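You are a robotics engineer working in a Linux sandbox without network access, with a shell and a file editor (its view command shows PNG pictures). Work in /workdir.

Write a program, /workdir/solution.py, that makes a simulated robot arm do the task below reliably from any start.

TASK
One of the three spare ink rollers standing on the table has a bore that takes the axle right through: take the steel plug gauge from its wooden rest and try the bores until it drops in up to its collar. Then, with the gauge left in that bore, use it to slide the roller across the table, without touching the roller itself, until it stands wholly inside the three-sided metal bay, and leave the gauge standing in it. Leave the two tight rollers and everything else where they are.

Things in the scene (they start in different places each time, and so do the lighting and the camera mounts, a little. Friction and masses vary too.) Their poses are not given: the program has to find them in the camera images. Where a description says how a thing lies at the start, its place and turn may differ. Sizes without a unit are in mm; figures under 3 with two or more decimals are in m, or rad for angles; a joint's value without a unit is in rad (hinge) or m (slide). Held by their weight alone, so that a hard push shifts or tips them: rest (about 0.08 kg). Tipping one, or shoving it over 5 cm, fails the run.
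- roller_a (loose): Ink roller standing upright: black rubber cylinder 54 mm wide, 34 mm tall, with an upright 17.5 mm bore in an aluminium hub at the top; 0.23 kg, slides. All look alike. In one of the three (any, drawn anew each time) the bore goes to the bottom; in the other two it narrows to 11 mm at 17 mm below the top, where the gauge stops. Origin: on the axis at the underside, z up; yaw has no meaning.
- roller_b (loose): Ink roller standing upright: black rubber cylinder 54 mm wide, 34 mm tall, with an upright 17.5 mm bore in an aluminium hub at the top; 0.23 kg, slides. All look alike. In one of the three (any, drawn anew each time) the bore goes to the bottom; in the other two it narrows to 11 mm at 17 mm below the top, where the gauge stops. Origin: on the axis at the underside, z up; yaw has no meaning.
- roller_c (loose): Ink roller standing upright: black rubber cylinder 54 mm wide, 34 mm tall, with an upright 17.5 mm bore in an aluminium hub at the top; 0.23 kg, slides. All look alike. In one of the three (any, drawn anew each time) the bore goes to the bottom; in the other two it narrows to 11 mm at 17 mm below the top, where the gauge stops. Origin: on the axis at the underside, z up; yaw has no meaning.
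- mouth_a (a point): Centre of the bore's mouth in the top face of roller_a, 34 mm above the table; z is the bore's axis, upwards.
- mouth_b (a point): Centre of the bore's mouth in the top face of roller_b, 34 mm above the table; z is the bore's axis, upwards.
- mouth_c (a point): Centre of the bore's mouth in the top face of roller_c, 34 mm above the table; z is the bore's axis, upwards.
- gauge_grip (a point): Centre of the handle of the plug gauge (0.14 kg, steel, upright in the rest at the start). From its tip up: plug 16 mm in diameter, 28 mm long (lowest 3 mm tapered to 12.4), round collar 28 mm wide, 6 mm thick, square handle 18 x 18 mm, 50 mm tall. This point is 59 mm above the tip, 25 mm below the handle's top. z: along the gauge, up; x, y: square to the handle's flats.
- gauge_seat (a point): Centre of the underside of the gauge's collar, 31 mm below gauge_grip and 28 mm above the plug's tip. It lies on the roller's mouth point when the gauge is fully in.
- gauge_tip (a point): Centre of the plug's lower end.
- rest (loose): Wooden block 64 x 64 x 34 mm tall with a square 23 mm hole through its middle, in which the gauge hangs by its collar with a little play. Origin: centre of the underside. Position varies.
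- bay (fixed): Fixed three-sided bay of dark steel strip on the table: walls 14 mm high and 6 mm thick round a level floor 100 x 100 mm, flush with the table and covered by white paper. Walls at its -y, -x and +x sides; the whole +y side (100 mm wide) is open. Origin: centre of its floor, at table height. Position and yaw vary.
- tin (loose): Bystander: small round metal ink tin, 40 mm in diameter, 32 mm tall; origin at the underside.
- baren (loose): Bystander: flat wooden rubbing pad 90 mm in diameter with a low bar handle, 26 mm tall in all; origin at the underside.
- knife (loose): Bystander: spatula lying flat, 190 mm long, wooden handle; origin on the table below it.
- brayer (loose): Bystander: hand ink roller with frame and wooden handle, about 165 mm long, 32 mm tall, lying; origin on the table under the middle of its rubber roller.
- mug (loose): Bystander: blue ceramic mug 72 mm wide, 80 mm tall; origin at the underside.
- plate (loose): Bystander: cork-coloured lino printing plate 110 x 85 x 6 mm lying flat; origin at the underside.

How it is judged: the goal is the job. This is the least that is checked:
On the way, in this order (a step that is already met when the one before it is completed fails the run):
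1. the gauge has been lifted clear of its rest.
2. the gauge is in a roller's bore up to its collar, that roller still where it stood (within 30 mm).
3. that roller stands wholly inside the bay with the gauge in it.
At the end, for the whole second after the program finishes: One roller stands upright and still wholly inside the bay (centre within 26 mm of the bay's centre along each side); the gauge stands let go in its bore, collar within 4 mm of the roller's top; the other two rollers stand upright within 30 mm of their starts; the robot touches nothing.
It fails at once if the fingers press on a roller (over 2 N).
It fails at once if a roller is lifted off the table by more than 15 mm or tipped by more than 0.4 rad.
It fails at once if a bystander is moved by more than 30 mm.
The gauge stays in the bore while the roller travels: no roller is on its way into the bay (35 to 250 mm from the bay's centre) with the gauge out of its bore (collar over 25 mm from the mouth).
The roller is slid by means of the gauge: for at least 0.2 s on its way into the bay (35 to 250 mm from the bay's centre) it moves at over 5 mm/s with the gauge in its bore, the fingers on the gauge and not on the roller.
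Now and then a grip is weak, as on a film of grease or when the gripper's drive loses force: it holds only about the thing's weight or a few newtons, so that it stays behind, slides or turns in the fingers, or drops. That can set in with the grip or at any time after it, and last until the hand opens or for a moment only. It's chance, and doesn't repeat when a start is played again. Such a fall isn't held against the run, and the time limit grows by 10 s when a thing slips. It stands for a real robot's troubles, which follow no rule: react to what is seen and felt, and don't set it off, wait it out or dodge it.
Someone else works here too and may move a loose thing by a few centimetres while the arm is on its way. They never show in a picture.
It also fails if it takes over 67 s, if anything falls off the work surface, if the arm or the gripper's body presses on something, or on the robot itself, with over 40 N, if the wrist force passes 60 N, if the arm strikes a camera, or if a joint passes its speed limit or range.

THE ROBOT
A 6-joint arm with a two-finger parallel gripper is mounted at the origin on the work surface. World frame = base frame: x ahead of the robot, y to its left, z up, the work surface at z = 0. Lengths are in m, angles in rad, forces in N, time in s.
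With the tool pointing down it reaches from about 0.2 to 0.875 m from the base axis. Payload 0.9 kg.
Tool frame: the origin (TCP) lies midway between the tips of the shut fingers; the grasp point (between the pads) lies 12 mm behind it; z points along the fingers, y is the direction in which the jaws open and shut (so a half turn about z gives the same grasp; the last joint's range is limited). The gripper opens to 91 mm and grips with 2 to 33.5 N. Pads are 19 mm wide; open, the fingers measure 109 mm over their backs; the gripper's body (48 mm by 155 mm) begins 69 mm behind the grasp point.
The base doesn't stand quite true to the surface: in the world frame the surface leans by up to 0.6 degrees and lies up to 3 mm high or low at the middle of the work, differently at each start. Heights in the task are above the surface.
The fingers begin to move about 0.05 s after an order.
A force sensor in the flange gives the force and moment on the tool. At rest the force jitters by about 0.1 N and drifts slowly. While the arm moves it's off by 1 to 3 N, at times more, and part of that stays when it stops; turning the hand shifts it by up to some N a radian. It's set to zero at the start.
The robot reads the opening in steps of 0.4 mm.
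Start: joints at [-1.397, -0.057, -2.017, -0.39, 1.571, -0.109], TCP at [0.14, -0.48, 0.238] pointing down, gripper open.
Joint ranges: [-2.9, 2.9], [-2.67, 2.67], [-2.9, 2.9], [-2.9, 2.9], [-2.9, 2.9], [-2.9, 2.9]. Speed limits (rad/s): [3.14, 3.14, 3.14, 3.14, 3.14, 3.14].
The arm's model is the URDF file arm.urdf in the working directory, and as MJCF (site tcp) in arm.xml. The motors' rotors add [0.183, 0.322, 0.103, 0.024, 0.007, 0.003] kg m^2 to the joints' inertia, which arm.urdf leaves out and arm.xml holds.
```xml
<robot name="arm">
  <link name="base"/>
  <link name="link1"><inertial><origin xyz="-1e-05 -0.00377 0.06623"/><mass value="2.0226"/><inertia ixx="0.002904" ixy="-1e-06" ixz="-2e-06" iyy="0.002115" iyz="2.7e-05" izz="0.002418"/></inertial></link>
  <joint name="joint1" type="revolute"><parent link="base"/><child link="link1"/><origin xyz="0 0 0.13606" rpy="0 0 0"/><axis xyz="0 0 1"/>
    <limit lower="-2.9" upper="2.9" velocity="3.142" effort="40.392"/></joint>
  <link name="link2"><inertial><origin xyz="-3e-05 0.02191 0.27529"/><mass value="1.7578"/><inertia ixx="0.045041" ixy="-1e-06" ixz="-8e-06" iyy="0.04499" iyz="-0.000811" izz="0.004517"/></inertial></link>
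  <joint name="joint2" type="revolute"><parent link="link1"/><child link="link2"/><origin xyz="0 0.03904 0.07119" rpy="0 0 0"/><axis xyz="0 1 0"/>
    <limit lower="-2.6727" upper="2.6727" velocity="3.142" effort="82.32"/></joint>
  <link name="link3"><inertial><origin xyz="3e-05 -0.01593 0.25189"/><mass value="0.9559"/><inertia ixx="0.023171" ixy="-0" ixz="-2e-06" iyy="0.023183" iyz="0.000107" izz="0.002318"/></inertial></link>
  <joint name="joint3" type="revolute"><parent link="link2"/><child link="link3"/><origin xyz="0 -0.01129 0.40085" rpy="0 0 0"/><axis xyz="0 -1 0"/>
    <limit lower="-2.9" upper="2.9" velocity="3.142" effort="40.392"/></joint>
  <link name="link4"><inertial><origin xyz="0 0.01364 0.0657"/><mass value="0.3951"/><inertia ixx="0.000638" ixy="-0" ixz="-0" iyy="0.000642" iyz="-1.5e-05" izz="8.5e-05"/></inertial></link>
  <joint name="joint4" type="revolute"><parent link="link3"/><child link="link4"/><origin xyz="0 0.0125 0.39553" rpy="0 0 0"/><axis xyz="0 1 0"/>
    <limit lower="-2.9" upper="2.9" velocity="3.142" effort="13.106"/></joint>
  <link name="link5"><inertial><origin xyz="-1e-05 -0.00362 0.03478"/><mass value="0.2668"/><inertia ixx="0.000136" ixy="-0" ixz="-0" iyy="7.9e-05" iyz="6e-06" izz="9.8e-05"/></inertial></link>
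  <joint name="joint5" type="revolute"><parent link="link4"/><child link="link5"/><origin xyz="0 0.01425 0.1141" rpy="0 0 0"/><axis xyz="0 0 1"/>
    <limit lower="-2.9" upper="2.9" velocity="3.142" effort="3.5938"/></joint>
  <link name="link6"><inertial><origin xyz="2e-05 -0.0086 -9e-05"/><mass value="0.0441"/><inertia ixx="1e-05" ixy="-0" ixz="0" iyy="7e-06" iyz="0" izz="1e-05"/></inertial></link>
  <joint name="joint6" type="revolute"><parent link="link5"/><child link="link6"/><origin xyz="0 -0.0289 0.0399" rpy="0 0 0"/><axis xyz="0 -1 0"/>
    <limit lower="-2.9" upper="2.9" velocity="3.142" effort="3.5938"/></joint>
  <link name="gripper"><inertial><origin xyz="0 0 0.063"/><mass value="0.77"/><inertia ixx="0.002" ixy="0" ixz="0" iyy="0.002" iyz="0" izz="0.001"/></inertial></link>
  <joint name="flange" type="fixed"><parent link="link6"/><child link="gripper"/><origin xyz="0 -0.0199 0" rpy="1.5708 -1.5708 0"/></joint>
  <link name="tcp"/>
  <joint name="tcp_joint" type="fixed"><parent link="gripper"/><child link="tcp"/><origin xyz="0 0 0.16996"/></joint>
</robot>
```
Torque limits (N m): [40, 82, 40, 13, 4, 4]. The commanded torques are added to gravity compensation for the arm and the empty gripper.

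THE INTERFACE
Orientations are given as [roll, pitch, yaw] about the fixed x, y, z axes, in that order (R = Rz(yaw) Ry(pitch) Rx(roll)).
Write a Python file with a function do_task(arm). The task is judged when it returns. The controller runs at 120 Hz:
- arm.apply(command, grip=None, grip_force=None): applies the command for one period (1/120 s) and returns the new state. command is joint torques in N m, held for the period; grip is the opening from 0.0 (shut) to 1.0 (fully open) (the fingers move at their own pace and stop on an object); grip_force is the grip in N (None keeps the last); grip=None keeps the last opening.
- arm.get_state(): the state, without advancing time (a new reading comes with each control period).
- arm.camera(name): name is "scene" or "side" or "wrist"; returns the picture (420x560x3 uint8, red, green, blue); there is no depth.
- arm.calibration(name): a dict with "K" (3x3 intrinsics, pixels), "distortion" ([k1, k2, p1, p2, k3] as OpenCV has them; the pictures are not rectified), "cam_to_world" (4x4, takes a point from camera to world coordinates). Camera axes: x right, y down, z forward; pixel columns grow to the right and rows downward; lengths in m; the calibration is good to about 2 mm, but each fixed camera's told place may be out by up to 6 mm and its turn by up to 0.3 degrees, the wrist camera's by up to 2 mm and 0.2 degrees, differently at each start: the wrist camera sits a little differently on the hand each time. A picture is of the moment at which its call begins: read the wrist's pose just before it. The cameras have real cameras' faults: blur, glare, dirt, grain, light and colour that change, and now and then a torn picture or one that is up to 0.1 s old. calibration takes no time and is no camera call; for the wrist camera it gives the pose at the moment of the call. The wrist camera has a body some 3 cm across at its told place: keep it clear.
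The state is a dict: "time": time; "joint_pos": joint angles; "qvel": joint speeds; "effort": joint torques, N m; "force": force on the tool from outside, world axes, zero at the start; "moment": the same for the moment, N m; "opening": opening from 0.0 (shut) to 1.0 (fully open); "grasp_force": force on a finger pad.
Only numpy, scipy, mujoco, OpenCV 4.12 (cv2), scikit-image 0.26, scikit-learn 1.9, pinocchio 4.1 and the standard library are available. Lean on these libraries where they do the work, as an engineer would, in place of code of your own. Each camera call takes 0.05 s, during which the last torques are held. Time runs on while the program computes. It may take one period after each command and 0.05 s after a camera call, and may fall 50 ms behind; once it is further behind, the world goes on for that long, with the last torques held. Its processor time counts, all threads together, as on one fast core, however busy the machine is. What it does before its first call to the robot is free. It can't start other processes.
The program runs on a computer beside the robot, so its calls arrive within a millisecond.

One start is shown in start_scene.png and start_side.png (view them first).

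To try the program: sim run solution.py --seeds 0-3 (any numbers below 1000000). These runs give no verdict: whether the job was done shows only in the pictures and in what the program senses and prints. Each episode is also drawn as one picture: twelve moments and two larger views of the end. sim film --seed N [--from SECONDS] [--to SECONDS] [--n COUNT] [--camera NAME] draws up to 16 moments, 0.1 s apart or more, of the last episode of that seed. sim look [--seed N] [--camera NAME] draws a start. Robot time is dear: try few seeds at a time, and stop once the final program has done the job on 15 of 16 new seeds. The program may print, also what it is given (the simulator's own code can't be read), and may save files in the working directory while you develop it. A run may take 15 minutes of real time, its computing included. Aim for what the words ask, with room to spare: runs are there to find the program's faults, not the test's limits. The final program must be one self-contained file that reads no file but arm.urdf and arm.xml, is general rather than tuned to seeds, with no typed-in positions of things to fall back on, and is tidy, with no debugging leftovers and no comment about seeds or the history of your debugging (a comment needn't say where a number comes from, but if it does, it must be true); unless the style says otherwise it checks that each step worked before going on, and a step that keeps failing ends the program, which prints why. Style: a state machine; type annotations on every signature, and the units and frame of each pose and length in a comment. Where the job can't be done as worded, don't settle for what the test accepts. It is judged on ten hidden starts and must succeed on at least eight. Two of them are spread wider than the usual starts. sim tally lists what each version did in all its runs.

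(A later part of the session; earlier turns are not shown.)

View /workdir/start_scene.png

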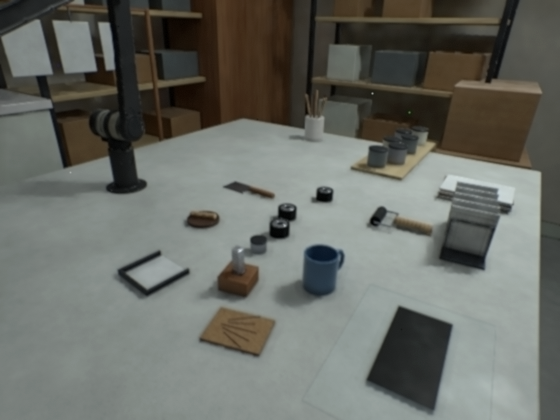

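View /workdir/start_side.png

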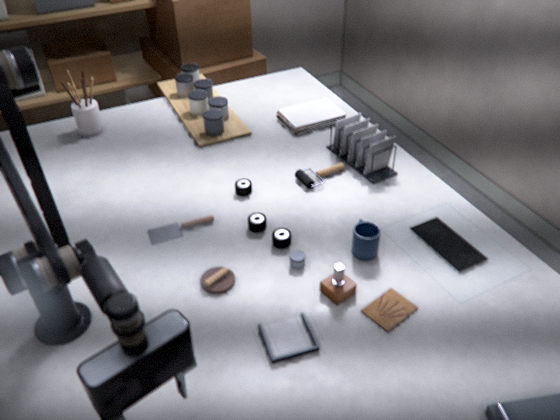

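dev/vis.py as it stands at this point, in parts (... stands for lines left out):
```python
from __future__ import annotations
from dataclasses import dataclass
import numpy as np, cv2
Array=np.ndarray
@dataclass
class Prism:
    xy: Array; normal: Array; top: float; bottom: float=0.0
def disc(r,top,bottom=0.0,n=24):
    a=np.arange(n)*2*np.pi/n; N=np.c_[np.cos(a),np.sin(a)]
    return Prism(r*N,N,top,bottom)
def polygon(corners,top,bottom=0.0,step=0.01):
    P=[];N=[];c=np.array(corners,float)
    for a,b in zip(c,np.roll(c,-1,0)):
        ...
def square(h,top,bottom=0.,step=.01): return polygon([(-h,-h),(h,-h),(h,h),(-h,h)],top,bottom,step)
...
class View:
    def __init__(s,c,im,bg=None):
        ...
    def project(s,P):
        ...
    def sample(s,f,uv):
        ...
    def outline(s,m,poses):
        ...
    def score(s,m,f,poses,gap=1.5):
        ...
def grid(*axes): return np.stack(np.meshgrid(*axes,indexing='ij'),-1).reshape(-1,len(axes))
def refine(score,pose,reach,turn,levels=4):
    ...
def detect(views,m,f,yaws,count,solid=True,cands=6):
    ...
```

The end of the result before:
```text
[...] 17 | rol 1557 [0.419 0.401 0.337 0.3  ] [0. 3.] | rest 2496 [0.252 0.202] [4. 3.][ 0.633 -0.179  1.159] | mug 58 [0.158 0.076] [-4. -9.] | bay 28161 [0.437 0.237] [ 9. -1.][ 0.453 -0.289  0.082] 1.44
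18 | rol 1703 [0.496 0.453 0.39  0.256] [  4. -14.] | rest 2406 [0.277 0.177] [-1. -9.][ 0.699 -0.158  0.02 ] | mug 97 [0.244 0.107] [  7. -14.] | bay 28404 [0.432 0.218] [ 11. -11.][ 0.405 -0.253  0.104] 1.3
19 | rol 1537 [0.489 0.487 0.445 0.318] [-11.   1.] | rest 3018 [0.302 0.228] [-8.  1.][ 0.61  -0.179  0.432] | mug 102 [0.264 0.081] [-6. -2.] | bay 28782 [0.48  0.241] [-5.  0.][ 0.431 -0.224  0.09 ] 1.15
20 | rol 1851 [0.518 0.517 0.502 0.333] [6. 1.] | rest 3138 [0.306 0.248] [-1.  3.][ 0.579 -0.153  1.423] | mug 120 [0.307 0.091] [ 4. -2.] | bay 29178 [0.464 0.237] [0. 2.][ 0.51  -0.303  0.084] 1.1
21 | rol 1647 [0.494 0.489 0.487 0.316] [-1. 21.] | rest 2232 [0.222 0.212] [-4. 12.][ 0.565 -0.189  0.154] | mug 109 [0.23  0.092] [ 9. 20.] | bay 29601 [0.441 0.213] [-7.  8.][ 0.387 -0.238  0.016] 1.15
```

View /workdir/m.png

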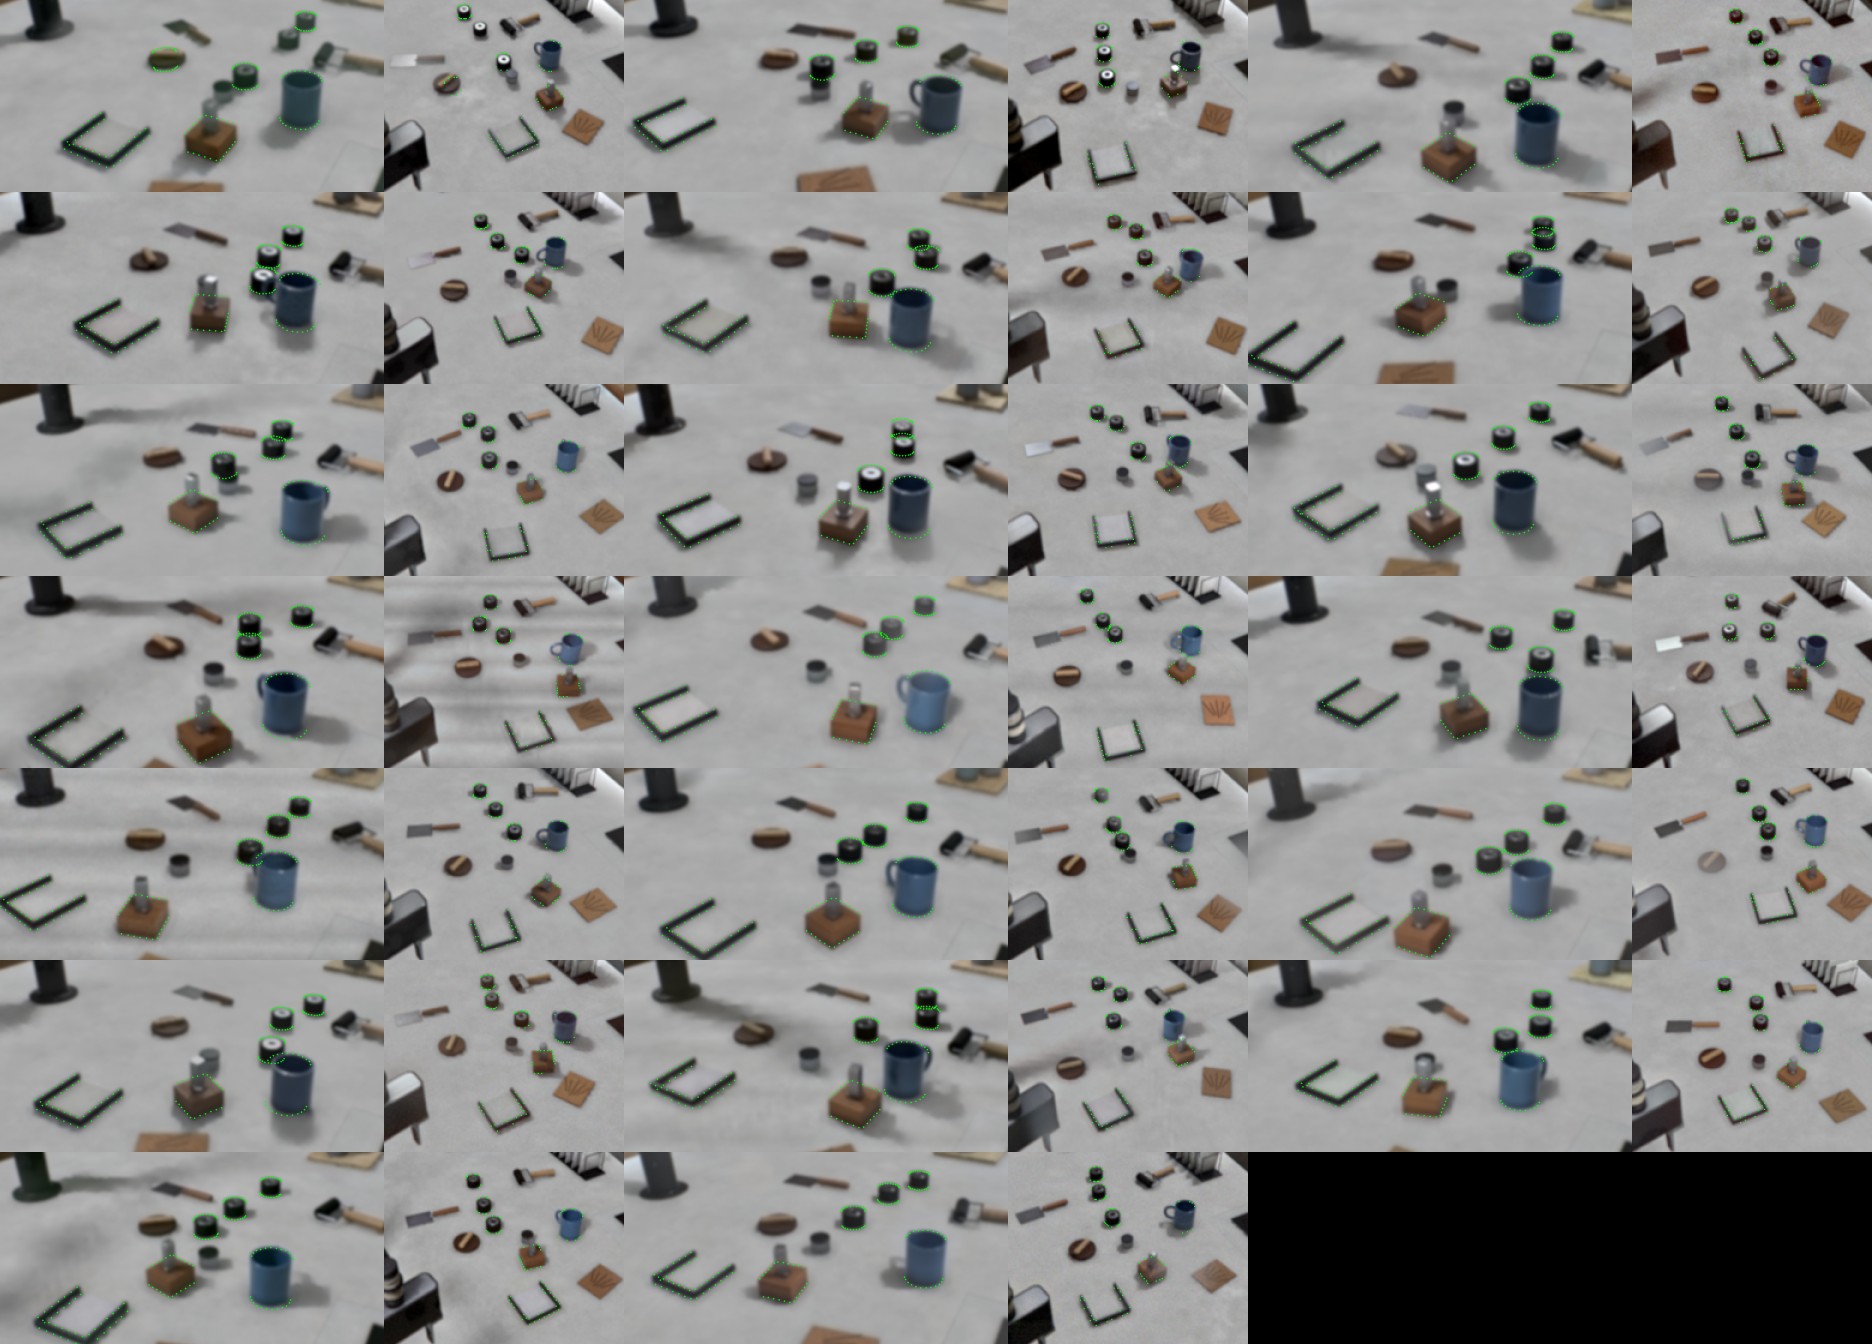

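```bash
cd /workdir; cat > dev/p3.py <<'E'
exec(open('dev/vis.py').read().replace('@dataclass','').replace('    xy: Array; normal: Array; top: float; bottom: float=0.0','    def __init__(s,xy,normal,top,bottom=0.): s.xy,s.normal,s.top,s.bottom=xy,normal,top,bottom'))
import mujoco, pickle, os
from scipy.spatial.transform import Rotation as Rot
np.set_printoptions(precision=4,suppress=True,linewidth=150)
DT=1/120
COUL=np.array([.7,1.6,1.05,.32,.09,.055]); VISC=np.array([.79,1.5,.7,.7,.3,.32])
def down(yaw): return Rot.from_euler('xyz',[np.pi,0,yaw]).as_matrix()
class Rb:
    def __init__(s,arm):
        s.arm=arm; s.m=mujoco.MjModel.from_xml_path('arm.xml'); s.m.opt.gravity[:]=0; s.d=mujoco.MjData(s.m); s.s=arm.get_state()
        s.q=s.s['joint_pos'].copy(); s.v=np.zeros(6); s.I=np.zeros(6); s.p,s.R,_=s.fk(s.q); s.log=[]; s.pics=[]; s.grip=1; s.gf=30; s.mass=0
    def fk(s,q):
        m,d=s.m,s.d; d.qpos[:]=q; mujoco.mj_kinematics(m,d); mujoco.mj_comPos(m,d)
        J=np.zeros((6,6)); mujoco.mj_jacSite(m,d,J[:3],J[3:],0)
        return d.site_xpos[0].copy(), d.site_xmat[0].reshape(3,3).copy(), J
    def step(s,p,R):
        q=s.q+s.v*DT
        for i in range(2):
            a,b,J=s.fk(q); q=q+np.linalg.solve(J,np.r_[p-a,cv2.Rodrigues(R@b.T)[0].ravel()])
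        v=(q-s.q)/DT; a=(v-s.v)/DT; e=s.q-s.s['joint_pos']; ev=(v+s.v)/2-s.s['qvel']; s.q,s.v,s.p,s.R=q,v,p,R
        m,d=s.m,s.d; d.qvel[:]=v; mujoco.mj_forward(m,d); M=np.zeros((6,6)); mujoco.mj_fullM(m,d,M)
        w=32; P=M@e*w*w+np.array([0,0,0,25,12,10])*e; s.I+=P*6*DT
        tau=M@(a+2*w*.8*ev)+P+s.I+d.qfrc_bias+VISC*v+COUL*np.tanh(v/.01)+J[2]*s.mass*9.81
        s.s=n=s.arm.apply(tau,s.grip,s.gf)
        s.log.append(np.r_[n['time'],p,s.fk(n['joint_pos'])[0],n['force'],n['moment'],n['opening'],n['grasp_force'],e,tau])
    def hold(s,T):
        for i in range(int(T/DT)): s.step(s.p,s.R)
    def move(s,p,R,T,guard=None):
        p0,R0=s.p,s.R; rv=Rot.from_matrix(R@R0.T).as_rotvec(); n=int(T/DT); f0=s.s['force'][2]
        for i in range(1,n+1):
            u=i/n; u=10*u**3-15*u**4+6*u**5; s.step(p0+(np.array(p)-p0)*u,cv2.Rodrigues(rv*u)[0]@R0)
            if guard and s.s['force'][2]-f0>guard: s.v*=0; return
    def snap(s,n,tag,k=2):
        s.hold(.15); ims=[]; c=s.arm.calibration(n); st=s.s
        for i in range(k): ims.append(s.arm.camera(n)); s.s=s.arm.get_state(); s.hold(.02)
        s.pics.append((tag,c,st,s.fk(st['joint_pos'])[:2],ims)); return c,np.mean(ims,0)
def do_task(arm):
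    r=Rb(arm)
    V=[View(*r.snap(n,n)) for n in('scene','side')]
    rol=[x[1].mean(0) for x in detect(V,ROLLER,'dark',[0],3,True,5)[0][:3]]; rol.sort(key=lambda p:p[1])
    rest=detect(V,REST,'wood',np.arange(6)*np.pi/12,1,True,3)[0][0][1].mean(0); print(rest,rol)
    r.s=arm.get_state(); yaw=(rest[2]+np.pi/4)%(np.pi/2)-np.pi/4; R=down(yaw); xy=rest[:2]
    r.move(np.r_[xy-.08*R[:2,0],.14],R,2); r.snap('wrist','restA')
    r.move(np.r_[xy,.12],R,.7); r.snap('wrist','restB')
    r.grip=.7; r.move(np.r_[xy,.05],R,.9); r.snap('wrist','restC')
    r.grip=0; r.hold(1); print('open',r.s['opening']*91,r.s['grasp_force']); r.snap('wrist','grasp')
    r.mass=.14; r.move(np.r_[xy,.14],R,.8); r.snap('wrist','lift'); R=down(0)
    for i,p in enumerate(rol):
        r.move(np.r_[p[:2]-[.06,0],.14 if i==0 else .1],R,1); r.snap('wrist',f'rol{i}A')
        r.move(np.r_[p[:2]-[.01,0],.1],R,.6); r.snap('wrist',f'rol{i}B')
    r.snap('scene','sc2');r.snap('side','sd2')
    f=f'data/x_{os.getpid()}.pk'; pickle.dump((np.array(r.log),r.pics,rest,rol),open(f,'wb')); print(f)
E
cat > dev/ren.py <<'E'
import re,os,sys
t=open('/tmp/o.txt').read()
for blk in re.split(r'(?m)^(?=seed \d+:)',t):
    s=re.match(r'seed (\d+)',blk); f=re.search(r'data/x_\d+.pk',blk)
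    if s and f: os.rename(f[0],f'data/{sys.argv[1]}_{int(s[1]):02d}.pk')
print(t)
E
sim run dev/p3.py --seeds 3,5,12,21 > /tmp/o.txt; python dev/ren.py p3
cat > dev/v3.py <<'E'
import pickle,cv2,numpy as np,glob,sys
np.set_printoptions(precision=4,suppress=True,linewidth=150)
o=[]
for f in sorted(glob.glob('data/p3*')):
    log,pics,*_=pickle.load(open(f,'rb'))
    print(f,'track',abs(log[:,1:4]-log[:,4:7]).max(0),abs(log[:,15:21]).max(0))
    ims=[]
    for p in pics[2:12]:
        a=np.mean(p[4],0); a=a/np.median(a.mean(2)); ims.append((np.clip(a*.5,0,1)**.6*255).astype(np.uint8)[:380,90:470,::-1])
    o+= [np.hstack(ims[:5]),np.hstack(ims[5:])]
cv2.imwrite('m0.png',np.vstack(o[:4]));cv2.imwrite('m1.png',np.vstack(o[4:]))
E
python dev/v3.py
```

View /workdir/m0.png

View /workdir/m1.png

```text
seed 3: stopped at 4.92 s: the force at the wrist passed 60 N (4.92 s)
  peaks (forces smoothed over 0.04 s; joint_speed as a share of its limit): {'wrist_N': 92.44, 'joint_speed': 0.69}
  printed:
    [ 0.6865 -0.1065  0.118 ] [array([0.5024, 0.0057, 0.    ]), array([0.5416, 0.128 , 0.    ]), array([0.5839, 0.2566, 0.    ])]
seed 5: ran (15.82 s, 0.07 s of it while the program computed)
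  peaks (forces smoothed over 0.04 s; joint_speed as a share of its limit): {'wrist_N': 3.37, 'joint_speed': 0.4}
  printed:
    [ 0.6359 -0.1134  0.4276] [array([0.6583, 0.0494, 0.    ]), array([0.6147, 0.1589, 0.    ]), array([0.6091, 0.3027, 0.    ])]
    open 20.474500987058565 29.98942213503142
    data/x_31902.pk
seed 12: stopped at 4.91 s: joint 4 passed its speed limit (4.91 s)
  peaks (forces smoothed over 0.04 s; joint_speed as a share of its limit): {'wrist_N': 32.51, 'joint_speed': 1.16}
  printed:
    [ 0.6934 -0.1458  0.3238] [array([0.5761, 0.1115, 0.    ]), array([0.565 , 0.2058, 0.    ]), array([0.5694, 0.3765, 0.    ])]
seed 21: ran (15.83 s, 0.08 s of it while the program computed)
  peaks (forces smoothed over 0.04 s; joint_speed as a share of its limit): {'wrist_N': 5.89, 'joint_speed': 0.39}
  printed:
    [ 0.5654 -0.189   0.1758] [array([0.5487, 0.0848, 0.    ]), array([0.5587, 0.2408, 0.    ]), array([0.5917, 0.3546, 0.    ])]
    open 17.868655406887473 29.629973965056706
    data/x_31905.pk
seed 3 drawn, picture: /workdir/pics/film_27_3.png
seed 5 drawn, picture: /workdir/pics/film_27_5.png
seed 12 drawn, picture: /workdir/pics/film_27_12.png
seed 21 drawn, picture: /workdir/pics/film_27_21.png
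4 run

data/p3_05.pk track [0.0024 0.0053 0.0012] [0.006  0.0034 0.0026 0.0024 0.0098 0.0038]
data/p3_21.pk track [0.0048 0.0087 0.001 ] [0.0107 0.0025 0.0013 0.0072 0.0121 0.0055]
Traceback (most recent call last):
  File "/workdir/dev/v3.py", line 11, in <module>
    cv2.imwrite('m0.png',np.vstack(o[:4]));cv2.imwrite('m1.png',np.vstack(o[4:]))
                                                                ~~~~~~~~~^^^^^^^
ValueError: need at least one array to concatenate
```

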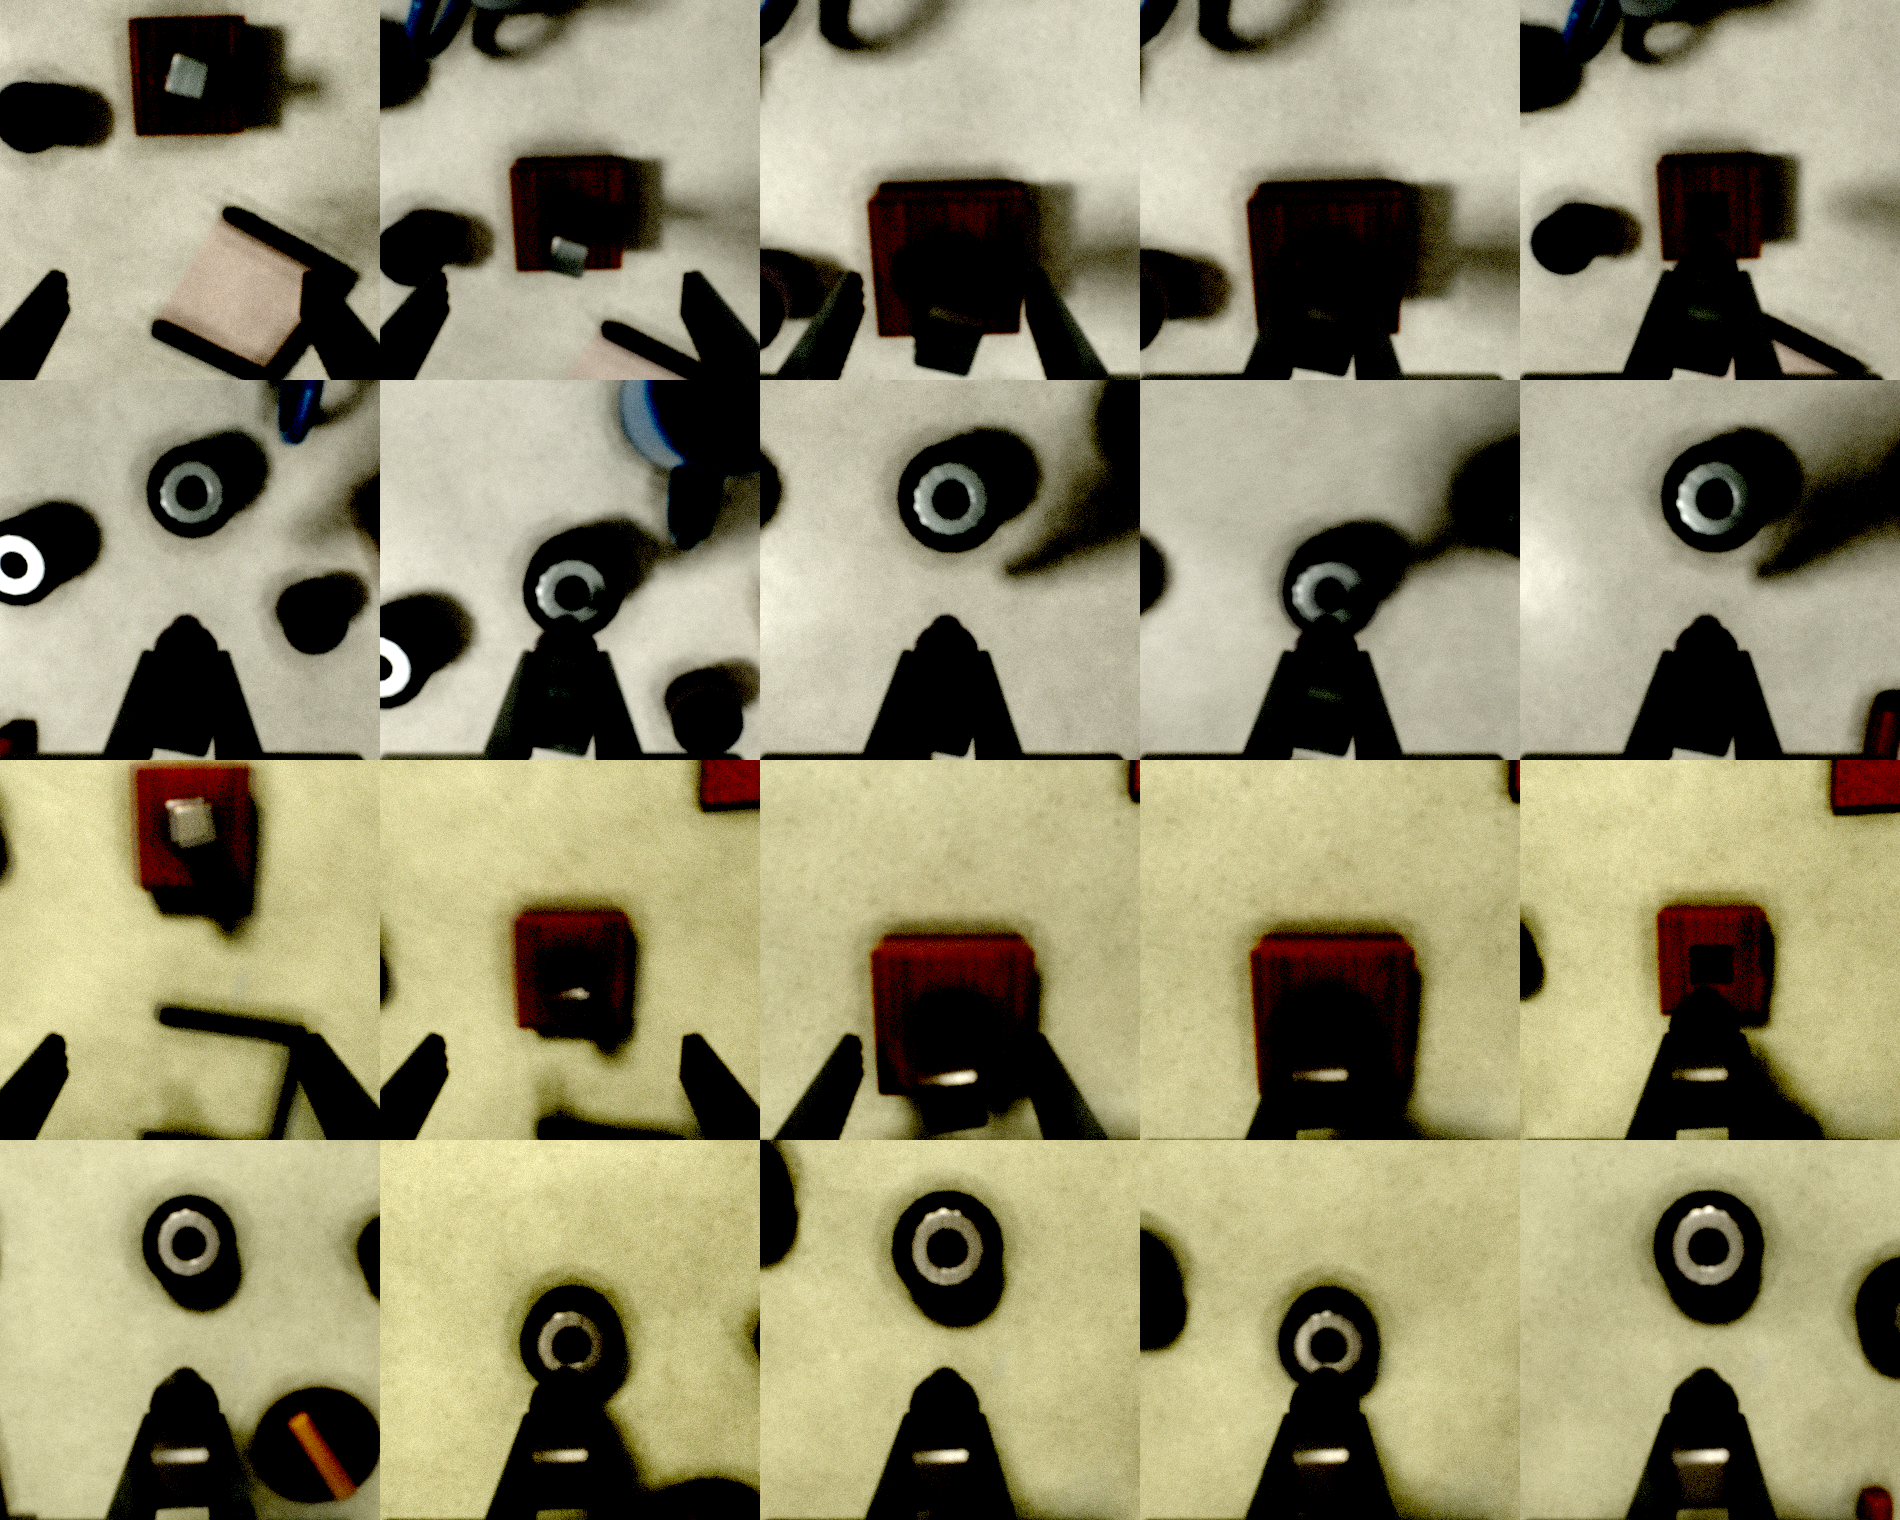

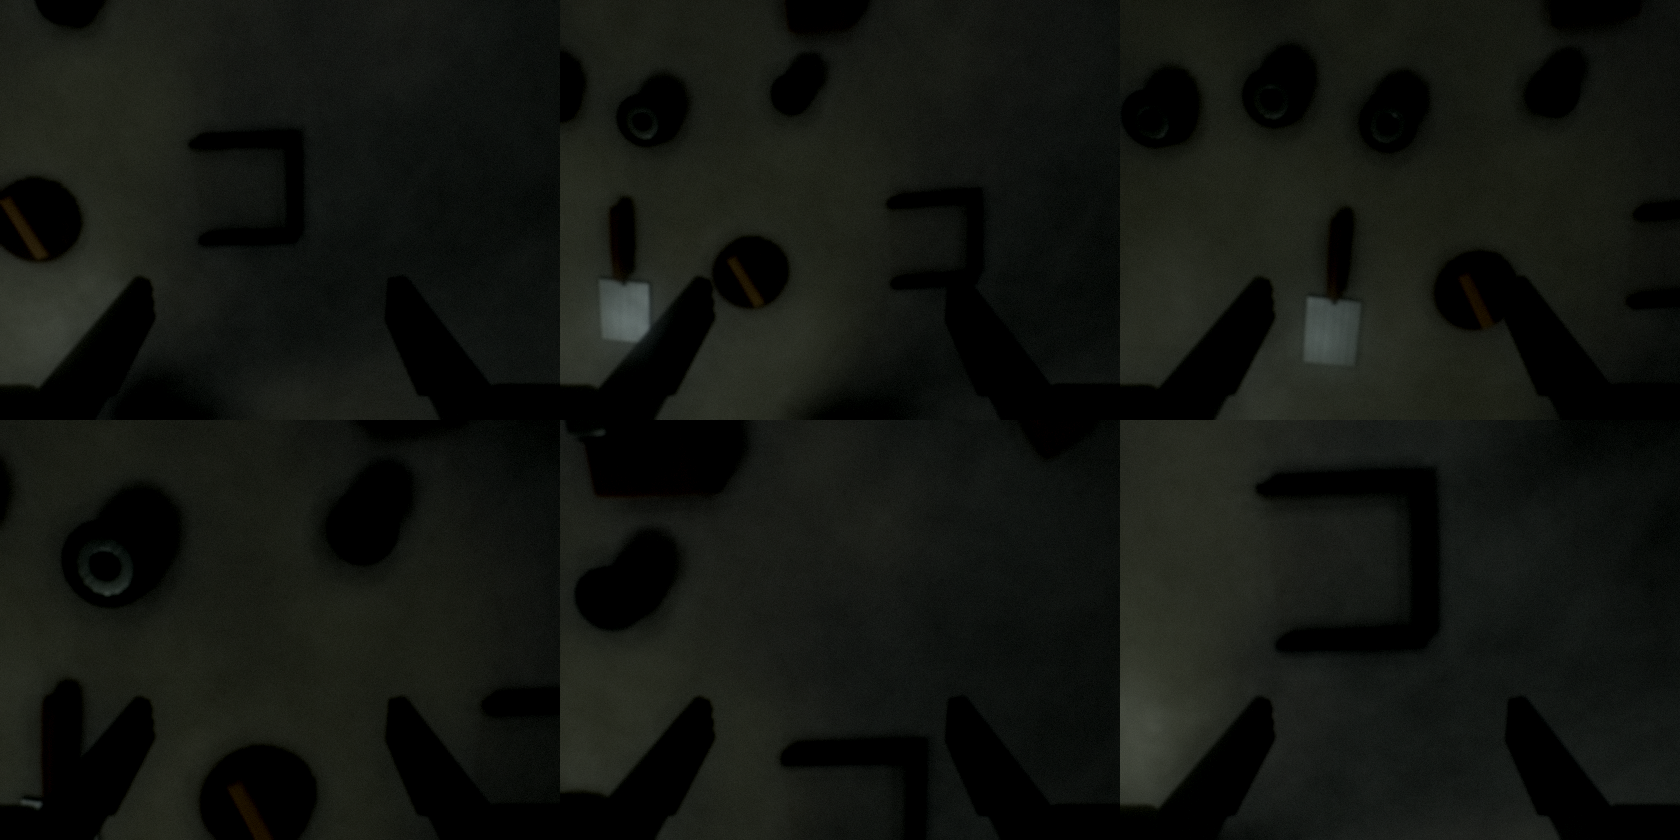

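```bash
cd /workdir; sim film --seed 3 --from 3.7 --to 4.95 --n 12 --camera side; python - <<'E'
import pickle,numpy as np
np.set_printoptions(precision=2,suppress=True,linewidth=200)
log,pics,*_=pickle.load(open('data/p3_05.pk','rb'))
for l in log[(log[:,0]>4.3)&(log[:,0]<5.3)]: print(f'{l[0]:.3f}',(l[1:4]-l[4:7])*1000,l[7:10],l[15:21]*1000,l[21:])
E
```

```text
picture: /workdir/pics/part_0_3.png
4.308 [-0.03 -0.04  0.08] [-2.38 -2.53  0.89] [ 0.05 -0.14  0.1   0.39 -0.31  0.95] [ 0.65  1.03 -0.02 -0.82 -0.05  0.04]
4.317 [-0.05 -0.01  0.04] [-0.82 -3.16  0.96] [ 0.03 -0.14  0.09  0.34 -0.29  0.94] [ 0.31  4.6  -2.33 -0.21 -0.07  0.06]
4.325 [-0.02 -0.    0.08] [-1.32 -2.5   0.84] [ 0.05 -0.12  0.06  0.4  -0.23  0.95] [ 0.6   0.69  0.15 -0.86 -0.04  0.06]
4.333 [-0.04 -0.01  0.06] [ 0.34 -2.45  1.53] [ 0.04 -0.14  0.08  0.33 -0.15  0.96] [ 0.54  4.59 -2.39 -0.2  -0.05  0.05]
4.342 [-0.02 -0.    0.05] [-0.75 -2.21  1.72] [ 0.03 -0.13  0.06  0.37 -0.16  0.94] [ 0.6   0.65  0.25 -0.88 -0.05  0.05]
4.350 [-0.05  0.01  0.03] [ 0.76 -2.31  1.56] [ 0.04 -0.1   0.08  0.31 -0.14  0.93] [ 0.57  4.74 -2.47 -0.17 -0.05  0.06]
4.358 [-0.03  0.    0.05] [-0.38 -2.19  0.62] [ 0.04 -0.11  0.04  0.37 -0.12  0.95] [ 0.56  0.36  0.35 -0.9  -0.05  0.06]
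4.367 [-0.05  0.02  0.03] [ 1.6  -3.08  0.97] [ 0.03 -0.12  0.05  0.32 -0.12  0.94] [ 0.7   4.82 -2.6  -0.13 -0.05  0.05]
4.375 [-0.02  0.01  0.05] [-0.23 -3.38  0.17] [ 0.03 -0.1   0.03  0.36 -0.09  0.94] [ 0.46  0.11  0.57 -0.95 -0.06  0.05]
4.383 [-0.04  0.01  0.05] [ 0.97 -3.41  1.21] [ 0.03 -0.11  0.06  0.3  -0.08  0.93] [ 0.51  4.98 -2.67 -0.1  -0.05  0.06]
4.392 [-0.03 -0.01  0.06] [-1.14 -2.44  0.42] [ 0.01 -0.13  0.05  0.35 -0.05  0.95] [ 0.55 -0.59  0.87 -1.03 -0.05  0.06]
4.400 [-0.04  0.    0.04] [ 1.24 -2.77  0.55] [-0.01 -0.13  0.04  0.26 -0.06  0.95] [ 0.64  4.94 -2.71 -0.08 -0.05  0.05]
4.408 [-0.01 -0.01  0.07] [-1.06 -1.84  0.38] [ 0.01 -0.13  0.01  0.3  -0.06  0.94] [ 0.46 -0.7   1.01 -1.06 -0.06  0.05]
4.417 [-0.03 -0.    0.05] [ 1.   -2.28  0.56] [-0.01 -0.13  0.06  0.21 -0.04  0.95] [ 0.57  4.86 -2.7  -0.08 -0.05  0.07]
4.425 [-0.01 -0.    0.05] [-0.62 -2.41  0.43] [-0.02 -0.11  0.03  0.25  0.    0.95] [ 0.5  -0.69  1.01 -1.05 -0.05  0.06]
4.433 [-0.03  0.01  0.03] [ 1.08 -2.16  0.84] [-0.   -0.09  0.04  0.17  0.    0.95] [ 0.49  4.97 -2.78 -0.05 -0.06  0.05]
4.442 [-0.01  0.02  0.03] [-0.96 -1.23  0.08] [-0.01 -0.1   0.    0.23  0.02  0.95] [ 0.63 -1.04  1.09 -1.06 -0.04  0.06]
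4.450 [-0.03  0.02  0.02] [ 0.71 -1.48  1.14] [ 0.   -0.08  0.02  0.16  0.05  0.94] [ 0.55  5.07 -2.92  0.   -0.05  0.07]
4.458 [0.   0.01 0.03] [-1.6  -0.57  0.19] [-0.   -0.08 -0.01  0.21  0.06  0.93] [ 0.54 -1.48  1.35 -1.12 -0.05  0.07]
4.467 [-0.02  0.02  0.  ] [-0.34 -1.3   0.37] [ 0.01 -0.04  0.04  0.11  0.03  0.82] [ 0.52  5.12 -2.93  0.02 -0.05  0.05]
4.475 [0.03 0.01 0.02] [-2.46 -0.7  -0.93] [-0.   -0.03  0.02  0.16  0.06  0.73] [ 0.45 -1.64  1.52 -1.15 -0.05  0.05]
4.483 [-0.01  0.02 -0.02] [-0.11 -2.16 -0.03] [0.   0.01 0.07 0.05 0.08 0.71] [ 0.52  5.42 -3.08  0.07 -0.05  0.07]
4.492 [ 0.02  0.01 -0.01] [-2.75 -1.59 -0.22] [-0.01  0.02  0.03  0.11  0.09  0.7 ] [ 0.54 -2.07  1.75 -1.2  -0.05  0.06]
4.500 [-0.    0.01 -0.02] [ 0.12 -2.43 -0.  ] [0.01 0.05 0.07 0.03 0.04 0.61] [ 0.54  5.61 -3.37  0.15 -0.05  0.05]
4.508 [ 0.04  0.   -0.  ] [-3.06 -1.68 -0.73] [-0.01  0.04  0.04  0.09  0.07  0.54] [ 0.6  -2.42  2.01 -1.25 -0.04  0.05]
4.517 [ 0.03  0.03 -0.01] [-0.16 -2.73  0.55] [0.01 0.08 0.12 0.03 0.05 0.53] [ 0.54  6.05 -3.71  0.26 -0.05  0.07]
4.525 [0.08 0.   0.02] [-3.23 -2.47 -0.44] [0.01 0.07 0.1  0.08 0.11 0.52] [ 0.58 -3.24  2.62 -1.38 -0.04  0.06]
4.533 [0.07 0.   0.01] [-0.55 -3.38  0.32] [0.01 0.1  0.23 0.08 0.08 0.41] [ 0.58  6.41 -3.74  0.34 -0.05  0.05]
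4.542 [ 0.14 -0.01  0.05] [-3.27 -2.77 -1.1 ] [-0.01  0.11  0.25  0.21  0.12  0.35] [ 0.41 -3.45  2.82 -1.4  -0.05  0.05]
4.550 [ 0.13 -0.01  0.06] [-0.46 -3.71  0.44] [0.01 0.14 0.41 0.2  0.09 0.34] [ 0.62  6.47 -3.64  0.35 -0.04  0.06]
4.558 [ 0.19 -0.03  0.1 ] [-2.48 -2.05 -1.14] [-0.    0.14  0.47  0.36  0.11  0.36] [ 0.56 -4.17  3.19 -1.46 -0.04  0.06]
4.567 [ 0.2  -0.03  0.09] [ 0.55 -2.64  0.26] [0.   0.18 0.63 0.4  0.08 0.36] [ 0.53  6.55 -3.43  0.37 -0.05  0.05]
4.575 [ 0.26 -0.05  0.12] [-1.85 -1.95 -0.72] [-0.    0.22  0.73  0.56  0.1   0.35] [ 0.55 -4.11  3.41 -1.46 -0.04  0.05]
4.583 [ 0.25 -0.04  0.1 ] [ 0.85 -3.07  0.49] [-0.    0.26  0.87  0.59  0.08  0.35] [ 0.56  6.38 -3.16  0.36 -0.05  0.06]
4.592 [ 0.3  -0.06  0.12] [-1.62 -2.74 -1.02] [0.   0.3  0.94 0.78 0.13 0.35] [ 0.57 -3.96  3.35 -1.41 -0.04  0.06]
4.600 [ 0.28 -0.05  0.09] [ 0.76 -2.89  0.04] [0.01 0.34 1.08 0.82 0.07 0.35] [ 0.59  6.11 -2.84  0.33 -0.04  0.05]
4.608 [ 0.31 -0.06  0.11] [-1.71 -2.02 -1.59] [0.   0.38 1.13 1.   0.11 0.36] [ 0.53 -3.59  3.17 -1.31 -0.04  0.05]
4.617 [ 0.29 -0.04  0.07] [ 0.61 -2.33 -0.03] [0.   0.42 1.24 1.05 0.09 0.34] [ 0.42  5.66 -2.48  0.28 -0.05  0.07]
4.625 [ 0.33 -0.06  0.09] [-0.85 -1.82 -0.93] [0.01 0.46 1.26 1.19 0.11 0.36] [ 0.52 -2.94  2.7  -1.16 -0.04  0.07]
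4.633 [ 0.31 -0.06  0.07] [ 0.69 -2.68 -0.48] [0.01 0.48 1.34 1.17 0.1  0.37] [ 0.65  4.98 -1.93  0.16 -0.04  0.05]
4.642 [ 0.33 -0.07  0.07] [-0.84 -1.96 -1.18] [0.   0.51 1.35 1.27 0.12 0.36] [ 0.53 -2.09  2.21 -1.01 -0.04  0.06]
4.650 [ 0.32 -0.06  0.05] [ 0.21 -2.34 -0.41] [-0.    0.53  1.38  1.22  0.1   0.35] [ 0.56  4.3  -1.59  0.07 -0.04  0.07]
4.658 [ 0.34 -0.07  0.07] [-0.65 -2.37 -0.77] [-0.01  0.55  1.36  1.23  0.11  0.32] [ 0.48 -1.36  1.74 -0.87 -0.04  0.06]
4.667 [ 0.34 -0.06  0.07] [-0.22 -2.28 -0.51] [-0.    0.53  1.36  1.15  0.09  0.23] [ 0.47  3.46 -0.99 -0.06 -0.05  0.05]
4.675 [ 0.33 -0.08  0.08] [-0.54 -2.45 -1.1 ] [-0.    0.52  1.32  1.08  0.13  0.13] [ 0.58 -0.73  1.26 -0.73 -0.04  0.05]
4.683 [ 0.34 -0.06  0.08] [-0.74 -2.54 -0.57] [-0.01  0.49  1.25  0.95  0.09  0.11] [ 0.45  2.7  -0.55 -0.18 -0.05  0.06]
4.692 [ 0.32 -0.07  0.08] [-0.69 -2.2  -0.56] [-0.    0.48  1.2   0.83  0.13  0.13] [ 0.53  0.02  0.79 -0.62 -0.05  0.06]
4.700 [ 0.3  -0.06  0.08] [-0.87 -2.75 -0.07] [-0.02  0.44  1.08  0.66  0.13  0.13] [ 0.5   2.14 -0.19 -0.28 -0.04  0.05]
4.708 [ 0.29 -0.06  0.08] [-0.83 -2.52 -0.34] [-0.    0.41  0.99  0.56  0.11  0.12] [ 0.51  0.51  0.57 -0.51 -0.04  0.05]
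4.717 [ 0.27 -0.06  0.08] [-0.78 -2.5  -0.01] [-0.02  0.37  0.9   0.44  0.12  0.11] [ 0.47  1.68  0.14 -0.34 -0.04  0.06]
4.725 [ 0.25 -0.05  0.06] [-0.76 -2.74 -0.33] [-0.01  0.35  0.84  0.39  0.09  0.12] [ 0.6   1.02  0.5  -0.42 -0.04  0.06]
4.733 [ 0.24 -0.04  0.06] [-0.8  -1.97 -0.17] [-0.01  0.34  0.75  0.3   0.11  0.14] [ 0.66  1.29  0.48 -0.39 -0.03  0.05]
4.742 [ 0.24 -0.06  0.06] [-0.6  -2.22  0.05] [-0.01  0.33  0.71  0.27  0.11  0.13] [ 0.47  1.54  0.49 -0.36 -0.05  0.05]
4.750 [ 0.22 -0.05  0.05] [-0.9  -2.38 -0.16] [-0.03  0.31  0.67  0.2   0.12  0.12] [ 0.36  1.35  0.62 -0.37 -0.05  0.07]
4.758 [ 0.22 -0.06  0.04] [-0.57 -2.37 -0.28] [-0.03  0.31  0.62  0.17  0.11  0.12] [ 0.38  1.25  0.77 -0.35 -0.05  0.06]
4.767 [ 0.24 -0.06  0.05] [-1.27 -2.83 -0.3 ] [-0.04  0.3   0.6   0.13  0.1   0.13] [ 0.52  1.58  0.61 -0.27 -0.04  0.05]
4.775 [ 0.24 -0.06  0.03] [-1.22 -2.7  -0.24] [-0.02  0.32  0.61  0.02  0.1   0.13] [ 0.42  1.22  0.82 -0.26 -0.05  0.05]
4.783 [ 0.24 -0.05  0.01] [-0.9  -2.88 -0.21] [-0.03  0.36  0.58 -0.04  0.1   0.12] [ 0.45  1.43  0.68 -0.14 -0.04  0.07]
4.792 [ 0.23 -0.05 -0.03] [-0.89 -2.94 -0.37] [-0.02  0.4   0.57 -0.12  0.12  0.12] [ 0.43  1.01  0.8  -0.09 -0.05  0.06]
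4.800 [ 0.21 -0.04 -0.05] [-1.03 -2.68 -0.51] [-0.02  0.45  0.57 -0.08  0.11  0.14] [ 0.46  0.92  0.78 -0.02 -0.04  0.05]
4.808 [ 0.18 -0.04 -0.09] [-0.96 -2.6  -0.09] [-0.02  0.47  0.55 -0.08  0.12  0.14] [ 0.57  0.82  0.79  0.   -0.04  0.05]
4.817 [ 0.18 -0.04 -0.1 ] [-0.79 -2.54 -0.16] [-0.02  0.5   0.51 -0.03  0.1   0.11] [ 0.44  1.29  0.57  0.07 -0.04  0.07]
4.825 [ 0.18 -0.05 -0.09] [-0.86 -2.43 -0.05] [-0.02  0.5   0.5  -0.04  0.09  0.15] [ 0.54  1.19  0.68  0.04 -0.04  0.07]
4.833 [ 0.2  -0.05 -0.07] [-0.82 -2.71 -0.16] [-0.03  0.49  0.5  -0.05  0.1   0.14] [ 0.5   0.92  0.8   0.01 -0.04  0.05]
4.842 [ 0.23 -0.04 -0.03] [-1.16 -2.45 -0.08] [-0.03  0.48  0.53 -0.08  0.1   0.13] [ 0.5   0.86  0.84  0.   -0.04  0.05]
4.850 [ 0.23 -0.05 -0.02] [-1.06 -2.59 -0.45] [-0.01  0.45  0.56 -0.12  0.11  0.11] [ 0.42  1.07  0.74  0.02 -0.04  0.07]
4.858 [ 0.24 -0.06 -0.01] [-0.7  -2.54 -0.17] [-0.02  0.43  0.57 -0.1   0.1   0.14] [ 0.41  0.86  0.9  -0.   -0.04  0.07]
4.867 [ 0.22 -0.05 -0.04] [-1.25 -2.7  -0.28] [-0.03  0.43  0.57 -0.12  0.11  0.14] [ 0.34  0.98  0.82  0.01 -0.05  0.05]
4.875 [ 0.21 -0.04 -0.06] [-1.21 -2.88 -0.21] [-0.02  0.45  0.55 -0.09  0.1   0.13] [ 0.46  1.17  0.77  0.02 -0.04  0.06]
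4.883 [ 0.19 -0.04 -0.08] [-1.04 -2.36 -0.12] [-0.01  0.47  0.53 -0.08  0.1   0.12] [ 0.51  0.99  0.83  0.01 -0.04  0.07]
4.892 [ 0.18 -0.03 -0.09] [-1.1  -2.68 -0.33] [-0.03  0.48  0.51 -0.06  0.12  0.12] [ 0.41  0.91  0.88 -0.   -0.04  0.07]
4.900 [ 0.17 -0.04 -0.09] [-0.73 -2.52  0.03] [-0.02  0.49  0.49 -0.07  0.11  0.13] [ 0.51  1.2   0.62  0.05 -0.04  0.05]
4.908 [ 0.18 -0.04 -0.08] [-0.96 -2.7  -0.32] [-0.02  0.47  0.48 -0.04  0.1   0.13] [ 0.34  1.13  0.83  0.02 -0.05  0.06]
4.917 [ 0.2  -0.04 -0.06] [-0.92 -2.69 -0.07] [-0.02  0.47  0.49 -0.07  0.12  0.12] [ 0.62  1.01  0.85  0.   -0.03  0.07]
4.925 [ 0.2  -0.04 -0.05] [-1.09 -2.54 -0.4 ] [-0.02  0.46  0.5  -0.09  0.11  0.09] [ 0.45  1.02  0.89 -0.   -0.04  0.06]
4.933 [ 0.19 -0.04 -0.06] [-1.14 -2.7  -0.23] [-0.01  0.44  0.5  -0.1   0.12 -0.02] [ 0.43  1.01  0.95 -0.01 -0.04  0.05]
4.942 [ 0.19 -0.04 -0.07] [-0.86 -2.57 -0.1 ] [-0.02  0.45  0.49 -0.09  0.12 -0.1 ] [ 0.43  1.1   0.87  0.   -0.04  0.05]
4.950 [ 0.18 -0.02 -0.08] [-1.01 -2.28 -0.04] [-0.03  0.45  0.48 -0.08  0.12 -0.1 ] [ 0.42  1.36  0.75  0.04 -0.04  0.06]
4.958 [ 0.18 -0.04 -0.09] [-1.   -2.67 -0.12] [-0.    0.48  0.49 -0.07  0.12 -0.12] [ 0.37  1.3   0.81  0.02 -0.04  0.06]
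5.017 [ 0.19 -0.03 -0.08] [-0.74 -2.5  -0.24] [-0.02  0.45  0.48 -0.09  0.12 -0.1 ] [ 0.47  1.08  0.97 -0.01 -0.04  0.05]
5.025 [ 0.19 -0.04 -0.07] [-1.02 -2.41 -0.13] [-0.01  0.47  0.49 -0.09  0.12 -0.12] [ 0.44  1.27  0.82  0.02 -0.04  0.05]
5.083 [ 0.19 -0.04 -0.07] [-0.85 -2.61 -0.31] [-0.03  0.45  0.49 -0.09  0.11 -0.12] [ 0.46  1.18  0.94 -0.   -0.04  0.06]
5.092 [ 0.19 -0.05 -0.07] [-0.85 -2.39  0.02] [-0.02  0.46  0.49 -0.1   0.11 -0.1 ] [ 0.44  1.36  0.85  0.02 -0.04  0.06]
5.100 [ 0.19 -0.04 -0.07] [-0.76 -2.2  -0.22] [-0.03  0.46  0.49 -0.09  0.11 -0.1 ] [ 0.36  1.37  0.8   0.03 -0.04  0.05]
5.108 [ 0.18 -0.04 -0.08] [-0.79 -2.55  0.09] [-0.02  0.46  0.49 -0.07  0.11 -0.11] [ 0.38  1.22  0.95 -0.   -0.04  0.05]
5.117 [ 0.17 -0.03 -0.09] [-1.01 -2.53 -0.04] [-0.03  0.47  0.48 -0.08  0.11 -0.12] [ 0.28  1.39  0.89  0.01 -0.05  0.06]
5.125 [ 0.17 -0.04 -0.08] [-0.76 -2.65 -0.02] [-0.02  0.47  0.46 -0.08  0.11 -0.11] [ 0.51  1.28  0.98 -0.01 -0.03  0.06]
5.133 [ 0.16 -0.03 -0.1 ] [-1.02 -2.85 -0.08] [-0.02  0.44  0.45 -0.09  0.1  -0.1 ] [ 0.4   1.43  0.82  0.02 -0.04  0.05]
5.142 [ 0.17 -0.03 -0.1 ] [-0.84 -2.63 -0.07] [-0.02  0.47  0.44 -0.08  0.1  -0.1 ] [ 0.38  1.56  0.82  0.03 -0.04  0.05]
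5.150 [ 0.16 -0.03 -0.1 ] [-1.12 -2.3   0.24] [-0.02  0.47  0.45 -0.09  0.12 -0.12] [ 0.39  1.25  0.99 -0.02 -0.04  0.06]
5.158 [ 0.16 -0.02 -0.1 ] [-0.68 -2.7  -0.05] [-0.01  0.47  0.43 -0.09  0.1  -0.11] [ 0.38  1.32  0.94  0.   -0.04  0.06]
5.167 [ 0.17 -0.04 -0.09] [-0.77 -2.62 -0.  ] [-0.01  0.46  0.44 -0.08  0.11 -0.1 ] [ 0.43  1.3   0.94  0.   -0.04  0.05]
5.175 [ 0.15 -0.04 -0.1 ] [-0.93 -2.46 -0.02] [-0.03  0.46  0.44 -0.09  0.11 -0.1 ] [ 0.35  1.33  0.96 -0.01 -0.04  0.05]
5.183 [ 0.17 -0.03 -0.09] [-0.91 -2.65  0.17] [-0.03  0.46  0.42 -0.08  0.12 -0.11] [ 0.4   1.7   0.78  0.05 -0.04  0.06]
5.192 [ 0.16 -0.03 -0.11] [-0.94 -2.56 -0.05] [-0.01  0.46  0.44 -0.09  0.11 -0.11] [ 0.49  1.67  0.81  0.03 -0.03  0.06]
5.200 [ 0.15 -0.02 -0.11] [-1.12 -2.56 -0.05] [-0.03  0.48  0.43 -0.09  0.11 -0.09] [ 0.37  1.55  0.91  0.   -0.04  0.05]
5.208 [ 0.17 -0.03 -0.09] [-0.96 -2.63  0.13] [-0.01  0.47  0.42 -0.06  0.11 -0.1 ] [ 0.54  1.56  0.88  0.03 -0.03  0.05]
5.217 [ 0.15 -0.03 -0.11] [-0.81 -2.8   0.19] [-0.01  0.45  0.44 -0.08  0.11 -0.11] [ 0.38  1.68  0.87  0.02 -0.04  0.06]
5.225 [ 0.15 -0.04 -0.11] [-0.96 -2.52 -0.06] [-0.02  0.47  0.42 -0.07  0.11 -0.1 ] [ 0.43  1.68  0.91  0.02 -0.04  0.06]
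5.233 [ 0.15 -0.03 -0.11] [-0.65 -2.75 -0.21] [-0.04  0.47  0.42 -0.07  0.1  -0.08] [ 0.35  1.65  0.92  0.02 -0.04  0.05]
5.242 [ 0.16 -0.03 -0.11] [-0.97 -2.8  -0.02] [-0.03  0.47  0.42 -0.07  0.11 -0.1 ] [ 0.31  1.69  0.92  0.02 -0.04  0.05]
5.250 [ 0.16 -0.03 -0.1 ] [-0.94 -2.53 -0.11] [-0.02  0.48  0.43 -0.09  0.1  -0.11] [ 0.33  1.69  0.94  0.01 -0.04  0.06]
5.258 [ 0.16 -0.02 -0.1 ] [-0.66 -2.75 -0.14] [-0.02  0.46  0.42 -0.09  0.11 -0.09] [ 0.4   1.66  0.94  0.02 -0.04  0.06]
5.267 [ 0.16 -0.03 -0.1 ] [-1.01 -2.56  0.07] [-0.01  0.46  0.43 -0.08  0.11 -0.1 ] [ 0.38  1.6   1.   -0.01 -0.04  0.05]
5.275 [ 0.15 -0.03 -0.1 ] [-1.02 -2.86  0.09] [-0.02  0.46  0.42 -0.09  0.11 -0.09] [ 0.42  1.87  0.82  0.04 -0.03  0.05]
5.283 [ 0.16 -0.03 -0.1 ] [-0.72 -2.7  -0.07] [-0.02  0.45  0.41 -0.08  0.1  -0.11] [ 0.37  1.62  0.97  0.01 -0.04  0.06]
5.292 [ 0.14 -0.02 -0.11] [-1.07 -2.67 -0.39] [-0.01  0.45  0.42 -0.1   0.11 -0.09] [ 0.22  1.76  0.93  0.01 -0.05  0.06]
```

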